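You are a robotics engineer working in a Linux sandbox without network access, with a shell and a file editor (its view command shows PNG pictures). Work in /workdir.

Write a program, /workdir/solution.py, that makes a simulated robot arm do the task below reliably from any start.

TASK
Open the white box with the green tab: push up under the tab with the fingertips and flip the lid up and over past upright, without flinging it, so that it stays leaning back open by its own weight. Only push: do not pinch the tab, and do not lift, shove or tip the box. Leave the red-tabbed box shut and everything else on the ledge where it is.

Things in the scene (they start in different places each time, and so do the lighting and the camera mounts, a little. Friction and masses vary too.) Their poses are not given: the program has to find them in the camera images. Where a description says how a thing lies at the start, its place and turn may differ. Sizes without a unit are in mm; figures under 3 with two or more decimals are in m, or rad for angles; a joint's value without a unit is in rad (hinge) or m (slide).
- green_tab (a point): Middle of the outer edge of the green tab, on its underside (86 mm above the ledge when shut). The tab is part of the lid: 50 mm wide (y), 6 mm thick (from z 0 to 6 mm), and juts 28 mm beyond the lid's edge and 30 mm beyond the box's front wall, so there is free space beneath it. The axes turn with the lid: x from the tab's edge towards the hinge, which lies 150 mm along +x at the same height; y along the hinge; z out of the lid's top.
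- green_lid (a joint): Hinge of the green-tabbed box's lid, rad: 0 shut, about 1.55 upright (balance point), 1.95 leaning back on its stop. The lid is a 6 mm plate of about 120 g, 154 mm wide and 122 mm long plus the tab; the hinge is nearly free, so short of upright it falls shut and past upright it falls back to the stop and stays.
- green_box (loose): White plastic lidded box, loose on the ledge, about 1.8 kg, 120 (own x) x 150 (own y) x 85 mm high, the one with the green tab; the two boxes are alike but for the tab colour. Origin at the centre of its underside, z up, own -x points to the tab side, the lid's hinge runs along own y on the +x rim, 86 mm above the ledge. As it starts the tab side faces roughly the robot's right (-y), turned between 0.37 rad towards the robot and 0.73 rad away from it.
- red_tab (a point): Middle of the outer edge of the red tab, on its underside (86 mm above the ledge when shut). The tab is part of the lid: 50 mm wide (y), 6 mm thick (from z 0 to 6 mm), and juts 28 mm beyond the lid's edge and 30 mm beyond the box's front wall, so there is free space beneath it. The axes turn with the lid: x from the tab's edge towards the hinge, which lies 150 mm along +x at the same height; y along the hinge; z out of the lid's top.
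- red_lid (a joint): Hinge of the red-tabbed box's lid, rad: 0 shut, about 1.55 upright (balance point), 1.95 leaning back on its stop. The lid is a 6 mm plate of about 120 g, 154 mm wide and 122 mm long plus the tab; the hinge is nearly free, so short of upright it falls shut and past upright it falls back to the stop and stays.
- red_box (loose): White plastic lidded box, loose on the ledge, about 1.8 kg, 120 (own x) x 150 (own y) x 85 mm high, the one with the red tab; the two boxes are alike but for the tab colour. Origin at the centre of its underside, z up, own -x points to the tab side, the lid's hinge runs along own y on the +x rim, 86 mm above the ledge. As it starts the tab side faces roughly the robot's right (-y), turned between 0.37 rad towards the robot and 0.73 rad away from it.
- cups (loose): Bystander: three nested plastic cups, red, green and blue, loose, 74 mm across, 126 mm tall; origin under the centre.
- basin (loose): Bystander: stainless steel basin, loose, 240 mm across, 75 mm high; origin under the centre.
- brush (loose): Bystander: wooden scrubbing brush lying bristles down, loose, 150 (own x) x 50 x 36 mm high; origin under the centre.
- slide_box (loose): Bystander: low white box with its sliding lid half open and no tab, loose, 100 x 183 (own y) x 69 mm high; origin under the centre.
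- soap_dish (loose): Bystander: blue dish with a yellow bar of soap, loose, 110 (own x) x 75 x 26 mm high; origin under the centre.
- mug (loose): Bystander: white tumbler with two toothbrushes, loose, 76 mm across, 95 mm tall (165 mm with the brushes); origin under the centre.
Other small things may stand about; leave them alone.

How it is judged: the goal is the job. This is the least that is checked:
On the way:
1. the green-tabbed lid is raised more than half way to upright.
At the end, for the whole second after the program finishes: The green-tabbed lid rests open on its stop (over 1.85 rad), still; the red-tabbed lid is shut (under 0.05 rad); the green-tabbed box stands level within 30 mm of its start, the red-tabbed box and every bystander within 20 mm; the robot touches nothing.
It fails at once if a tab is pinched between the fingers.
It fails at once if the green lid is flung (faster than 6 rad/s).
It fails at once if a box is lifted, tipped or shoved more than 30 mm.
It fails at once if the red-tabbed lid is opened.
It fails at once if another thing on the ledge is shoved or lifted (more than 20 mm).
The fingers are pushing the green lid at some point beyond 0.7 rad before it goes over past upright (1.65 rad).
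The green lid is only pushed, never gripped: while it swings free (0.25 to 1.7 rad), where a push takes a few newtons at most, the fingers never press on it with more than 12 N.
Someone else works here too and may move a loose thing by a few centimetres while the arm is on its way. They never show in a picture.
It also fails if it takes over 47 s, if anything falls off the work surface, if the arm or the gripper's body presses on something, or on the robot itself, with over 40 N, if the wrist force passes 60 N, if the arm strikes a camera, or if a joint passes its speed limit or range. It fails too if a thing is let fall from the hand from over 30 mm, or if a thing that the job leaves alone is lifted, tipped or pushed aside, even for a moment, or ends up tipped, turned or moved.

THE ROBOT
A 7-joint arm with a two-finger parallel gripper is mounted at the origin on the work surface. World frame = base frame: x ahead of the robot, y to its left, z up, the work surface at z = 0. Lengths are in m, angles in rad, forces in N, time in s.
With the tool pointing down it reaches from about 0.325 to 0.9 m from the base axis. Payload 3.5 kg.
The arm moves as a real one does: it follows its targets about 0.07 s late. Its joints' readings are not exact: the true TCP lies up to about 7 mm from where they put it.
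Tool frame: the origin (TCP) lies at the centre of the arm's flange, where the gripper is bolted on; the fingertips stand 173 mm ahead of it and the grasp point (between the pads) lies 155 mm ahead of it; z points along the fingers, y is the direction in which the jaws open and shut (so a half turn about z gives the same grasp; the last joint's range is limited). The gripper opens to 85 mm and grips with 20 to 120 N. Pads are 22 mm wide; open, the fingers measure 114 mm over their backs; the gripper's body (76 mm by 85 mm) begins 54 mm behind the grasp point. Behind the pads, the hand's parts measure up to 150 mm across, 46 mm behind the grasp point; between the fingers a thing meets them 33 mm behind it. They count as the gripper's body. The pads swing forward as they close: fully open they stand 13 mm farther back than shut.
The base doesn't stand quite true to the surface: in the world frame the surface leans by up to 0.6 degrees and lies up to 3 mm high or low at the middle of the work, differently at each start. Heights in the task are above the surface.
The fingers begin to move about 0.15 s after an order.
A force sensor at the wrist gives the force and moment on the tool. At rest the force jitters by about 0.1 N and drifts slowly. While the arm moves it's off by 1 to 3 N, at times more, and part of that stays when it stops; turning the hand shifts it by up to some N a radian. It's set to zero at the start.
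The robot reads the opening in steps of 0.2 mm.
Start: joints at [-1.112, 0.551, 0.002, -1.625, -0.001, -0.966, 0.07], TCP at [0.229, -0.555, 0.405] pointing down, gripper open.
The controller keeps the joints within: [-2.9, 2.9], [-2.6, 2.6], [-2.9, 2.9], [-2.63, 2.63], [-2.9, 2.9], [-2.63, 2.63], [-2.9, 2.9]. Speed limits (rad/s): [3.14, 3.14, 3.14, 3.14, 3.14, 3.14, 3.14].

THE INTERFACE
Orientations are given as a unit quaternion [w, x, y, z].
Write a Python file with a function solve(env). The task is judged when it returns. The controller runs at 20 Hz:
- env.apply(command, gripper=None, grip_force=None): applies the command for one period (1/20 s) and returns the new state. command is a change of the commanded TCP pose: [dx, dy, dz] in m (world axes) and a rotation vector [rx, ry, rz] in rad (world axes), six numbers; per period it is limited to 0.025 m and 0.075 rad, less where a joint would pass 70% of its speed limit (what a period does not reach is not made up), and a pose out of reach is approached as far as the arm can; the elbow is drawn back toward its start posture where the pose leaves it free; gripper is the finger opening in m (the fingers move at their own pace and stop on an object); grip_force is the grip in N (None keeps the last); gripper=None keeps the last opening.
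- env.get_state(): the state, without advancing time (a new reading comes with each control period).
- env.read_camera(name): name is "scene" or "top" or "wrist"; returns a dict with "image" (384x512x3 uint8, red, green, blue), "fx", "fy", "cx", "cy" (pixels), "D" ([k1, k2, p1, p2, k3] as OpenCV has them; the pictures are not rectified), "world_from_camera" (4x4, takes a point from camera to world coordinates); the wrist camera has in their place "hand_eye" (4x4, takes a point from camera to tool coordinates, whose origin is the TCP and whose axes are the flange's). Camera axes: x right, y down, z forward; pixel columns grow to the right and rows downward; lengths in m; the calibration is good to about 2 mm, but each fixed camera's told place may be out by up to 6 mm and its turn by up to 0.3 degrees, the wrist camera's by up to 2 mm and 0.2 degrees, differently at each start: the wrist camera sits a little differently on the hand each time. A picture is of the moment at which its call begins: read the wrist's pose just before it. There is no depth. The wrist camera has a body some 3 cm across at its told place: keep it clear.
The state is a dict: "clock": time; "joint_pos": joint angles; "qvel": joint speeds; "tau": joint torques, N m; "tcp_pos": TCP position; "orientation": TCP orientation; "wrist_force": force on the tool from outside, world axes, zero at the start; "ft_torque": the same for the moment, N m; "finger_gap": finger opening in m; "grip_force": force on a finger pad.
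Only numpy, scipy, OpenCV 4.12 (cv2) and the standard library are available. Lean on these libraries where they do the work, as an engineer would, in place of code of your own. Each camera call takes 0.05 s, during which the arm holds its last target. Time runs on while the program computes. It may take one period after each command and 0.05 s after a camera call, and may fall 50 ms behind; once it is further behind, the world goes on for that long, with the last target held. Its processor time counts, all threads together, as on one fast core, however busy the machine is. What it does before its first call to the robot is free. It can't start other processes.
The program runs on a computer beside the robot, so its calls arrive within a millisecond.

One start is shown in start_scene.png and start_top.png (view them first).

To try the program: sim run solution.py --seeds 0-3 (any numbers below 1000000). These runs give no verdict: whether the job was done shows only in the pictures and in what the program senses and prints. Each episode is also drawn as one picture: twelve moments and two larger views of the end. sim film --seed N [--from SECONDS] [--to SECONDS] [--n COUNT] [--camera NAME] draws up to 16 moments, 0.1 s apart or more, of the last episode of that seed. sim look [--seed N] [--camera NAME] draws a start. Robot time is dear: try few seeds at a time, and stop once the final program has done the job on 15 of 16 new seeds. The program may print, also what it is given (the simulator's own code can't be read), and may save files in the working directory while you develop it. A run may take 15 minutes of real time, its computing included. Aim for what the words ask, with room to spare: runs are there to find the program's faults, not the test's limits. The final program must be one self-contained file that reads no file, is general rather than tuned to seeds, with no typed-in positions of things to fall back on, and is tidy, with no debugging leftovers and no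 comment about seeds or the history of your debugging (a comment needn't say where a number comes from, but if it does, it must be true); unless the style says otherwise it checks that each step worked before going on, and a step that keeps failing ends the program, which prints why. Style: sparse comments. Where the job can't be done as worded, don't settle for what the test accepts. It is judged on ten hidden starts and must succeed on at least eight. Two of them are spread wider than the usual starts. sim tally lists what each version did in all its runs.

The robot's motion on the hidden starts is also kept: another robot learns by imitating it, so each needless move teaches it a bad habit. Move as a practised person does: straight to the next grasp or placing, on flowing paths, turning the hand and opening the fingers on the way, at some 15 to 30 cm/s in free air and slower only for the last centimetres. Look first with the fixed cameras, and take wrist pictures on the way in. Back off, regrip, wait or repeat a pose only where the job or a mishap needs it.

View /workdir/start_scene.png

View /workdir/start_top.png

```bash
cd /workdir; ls -la; sim --help; sim run --help; sim look --help; sim film --help; nproc
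```

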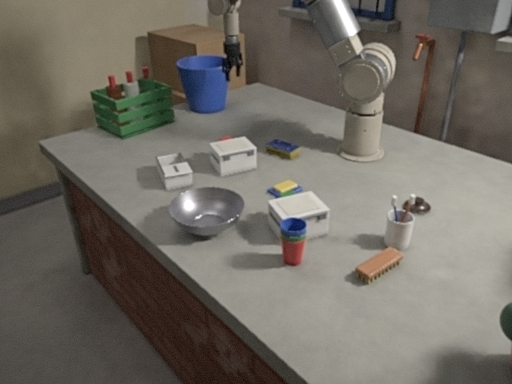

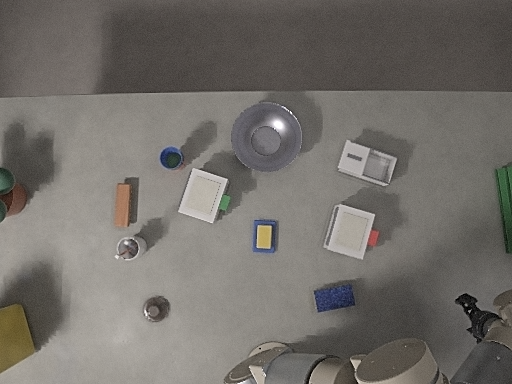

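```text
total 548
drwxr-xr-x  3 agent agent   4096 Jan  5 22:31 .
drwxr-xr-x 23 root  root    4096 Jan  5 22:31 ..
drwxr-xr-x  2 agent agent   4096 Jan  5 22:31 pics
-rw-r--r--  1 agent agent 263128 Jan  1  1970 start_scene.png
-rw-r--r--  1 agent agent 280428 Jan  1  1970 start_top.png
usage: sim [-h] {run,look,film,tally} ...

positional arguments:
  {run,look,film,tally}

options:
  -h, --help            show this help message and exit
usage: sim run [-h] [--seeds SEEDS] [--film] program

positional arguments:
  program

options:
  -h, --help     show this help message and exit
  --seeds SEEDS
  --film
usage: sim look [-h] [--seed SEED] [--camera CAMERA]

options:
  -h, --help       show this help message and exit
  --seed SEED
  --camera CAMERA
usage: sim film [-h] [--seed SEED] [--from START] [--to STOP] [--n N]
                [--camera CAMERA]

options:
  -h, --help       show this help message and exit
  --seed SEED
  --from START
  --to STOP
  --n N
  --camera CAMERA
4
```

```bash
cd /workdir; mkdir -p data; cat > grab.py <<'E'
import numpy as np, pickle, time
def solve(env):
    d={'s':env.get_state()}
    for n in ['top','scene','wrist']:
        d[n]=env.read_camera(n)
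    d['top2']=env.read_camera('top')
    fn='data/g_%d.pkl'%(int(abs(d['top']['world_from_camera'][0,3])*1e7))
    pickle.dump(d,open(fn,'wb'))
    print(fn)
    np.set_printoptions(precision=4,suppress=True)
    print(d['s'])
    for n in ['top','scene','wrist']:
        print(n,{k:v for k,v in d[n].items() if k!='image'})
E
sim run grab.py --seeds 0-1; ls data pics; sim look --seed 2; sim look --seed 3 --camera top; sim tally
```

```text
seed 0: ran (1.5 s)
  peaks (forces smoothed over 0.04 s; joint_speed as a share of its limit): {'wrist_N': 0.16, 'joint_speed': 0.0}
  printed:
    data/g_5276610.pkl
    {'clock': 0.0, 'joint_pos': array([-1.1121,  0.5514,  0.0033, -1.63  ,  0.0001, -0.9655,  0.0703]), 'qvel': array([-0.0031, -0.0001, -0.0018, -0.0002, -0.0003,  0.0008,  0.0003]), 'tau': array([ -0.5392, -69.3921,  -5.6886,  17.1462,  -1.2154,  -0.043 ,
             0.0212]), 'tcp_pos': array([ 0.2285, -0.5526,  0.4027]), 'orientation': array([-0.0021,  0.8311, -0.5561, -0.0019]), 'wrist_force': array([0., 0., 0.]), 'ft_torque': array([-0.0016, -0.001 , -0.0024]), 'grip_force': 0.0, 'finger_gap': 0.08542799999999999}
    top {'fx': 413.0325476086152, 'fy': 413.0325476086152, 'cx': 254.59321662710866, 'cy': 188.53479015750145, 'D': array([-0.0853,  0.    ,  0.    ,  0.    ,  0.    ]), 'world_from_camera': array([[-0.0074, -0.9981,  0.0614,  0.5277],
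           [-1.    ,  0.0076,  0.0035,  0.0344],
           [-0.004 , -0.0614, -0.9981,  1.4325],
           [ 0.    ,  0.    ,  0.    ,  1.    ]])}
    scene {'fx': 453.7196919273237, 'fy': 453.7196919273237, 'cx': 253.83784026653933, 'cy': 187.63847526619236, 'D': array([0.0597, 0.    , 0.    , 0.    , 0.    ]), 'world_from_camera': array([[-0.7632,  0.3224, -0.56  ,  1.4384],
           [ 0.6461,  0.3974, -0.6516,  1.0381],
           [ 0.0125, -0.8591, -0.5116,  0.8435],
           [ 0.    ,  0.    ,  0.    ,  1.    ]])}
    wrist {'fx': 402.8952341961726, 'fy': 402.8952341961726, 'cx': 256.8999029304799, 'cy': 198.96642982023184, 'D': array([-0.1334,  0.    ,  0.    ,  0.    ,  0.    ]), 'hand_eye': array([[-0.0005, -0.9647, -0.2634,  0.066 ],
           [ 1.    , -0.0004, -0.0004, -0.0121],
           [ 0.0003, -0.2634,  0.9647,  0.0297],
           [ 0.    ,  0.    ,  0.    ,  1.    ]])}
seed 1: ran (1.5 s)
  peaks (forces smoothed over 0.04 s; joint_speed as a share of its limit): {'wrist_N': 0.18, 'joint_speed': 0.0}
  printed:
    data/g_5219283.pkl
    {'clock': 0.0, 'joint_pos': array([-1.1123,  0.5514,  0.0032, -1.63  ,  0.    , -0.9656,  0.0703]), 'qvel': array([-0.0026, -0.0001, -0.0005, -0.    ,  0.0007,  0.001 ,  0.0002]), 'tau': array([  0.2135, -69.4853,  -5.4612,  17.1435,  -1.1572,  -0.0676,
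             0.0208]), 'tcp_pos': array([ 0.2284, -0.5526,  0.4028]), 'orientation': array([-0.0021,  0.8311, -0.5562, -0.0019]), 'wrist_force': array([0., 0., 0.]), 'ft_torque': array([ 0.0023, -0.0054,  0.0016]), 'grip_force': 0.0, 'finger_gap': 0.08542799999999999}
    top {'fx': 413.0325476086152, 'fy': 413.0325476086152, 'cx': 254.59321662710866, 'cy': 188.53479015750145, 'D': array([-0.0853,  0.    ,  0.    ,  0.    ,  0.    ]), 'world_from_camera': array([[-0.0202, -0.9979,  0.0616,  0.5219],
           [-0.9998,  0.0203,  0.0008,  0.0537],
           [-0.0021, -0.0616, -0.9981,  1.4515],
           [ 0.    ,  0.    ,  0.    ,  1.    ]])}
    scene {'fx': 453.7196919273237, 'fy': 453.7196919273237, 'cx': 253.83784026653933, 'cy': 187.63847526619236, 'D': array([0.0597, 0.    , 0.    , 0.    , 0.    ]), 'world_from_camera': array([[-0.7533,  0.3167, -0.5765,  1.4476],
           [ 0.6576,  0.3796, -0.6507,  1.0218],
           [ 0.0128, -0.8692, -0.4942,  0.7895],
           [ 0.    ,  0.    ,  0.    ,  1.    ]])}
    wrist {'fx': 402.8952341961726, 'fy': 402.8952341961726, 'cx': 256.8999029304799, 'cy': 198.96642982023184, 'D': array([-0.1334,  0.    ,  0.    ,  0.    ,  0.    ]), 'hand_eye': array([[-0.0005, -0.9647, -0.2634,  0.066 ],
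           [ 1.    , -0.0004, -0.0004, -0.0121],
           [ 0.0003, -0.2634,  0.9647,  0.0297],
           [ 0.    ,  0.    ,  0.    ,  1.    ]])}
2 run
data:
g_5219283.pkl
g_5276610.pkl

pics:
picture: /workdir/pics/look_1.png
picture: /workdir/pics/look_2.png
version 1, grab.py: 2 runs, on seeds 0-1; peak wrist force 0 N, highest fall 0 mm, largest shift of a thing to be left alone 0 mm
The program as it stands hasn't run.
```

```bash
cd /workdir; cat > grab.py <<'E'
import numpy as np, pickle, os
def solve(env):
    d={'s':env.get_state()}
    for n in ['top','scene']:
        d[n]=env.read_camera(n)
    fn='data/g_%d.pkl'%(int(abs(d['top']['world_from_camera'][0,3])*1e7))
    pickle.dump(d,open(fn,'wb'))
    print(fn)
E
sim run grab.py --seeds 2-23 | grep -E "^seed|data/" | paste - - | awk '{gsub(":","",$2); print "mv",$NF,"data/s"$2".pkl"}' | sh; mv data/g_5276610.pkl data/s0.pkl; mv data/g_5219283.pkl data/s1.pkl; ls data
python3 - <<'E'
import pickle,cv2,numpy as np
for k in range(2):
  ims=[cv2.resize(pickle.load(open(f'data/s{i}.pkl','rb'))['top']['image'][70:370,60:460,::-1],None,fx=1.25,fy=1.25) for i in range(12*k,12*k+12)]
  cv2.imwrite(f'm{k}.png',np.vstack([np.hstack(ims[i:i+4]) for i in range(0,12,4)]))
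ims=[pickle.load(open(f'data/s{i}.pkl','rb'))['scene']['image'][:,:,::-1] for i in range(12)]
cv2.imwrite(f'm2.png',np.vstack([np.hstack(ims[i:i+4]) for i in range(0,12,4)]))
E
```

View /workdir/m0.png

View /workdir/m1.png

View /workdir/m2.png

```text
s0.pkl
s1.pkl
s10.pkl
s11.pkl
s12.pkl
s13.pkl
s14.pkl
s15.pkl
s16.pkl
s17.pkl
s18.pkl
s19.pkl
s2.pkl
s20.pkl
s21.pkl
s22.pkl
s23.pkl
s3.pkl
s4.pkl
s5.pkl
s6.pkl
s7.pkl
s8.pkl
s9.pkl
```

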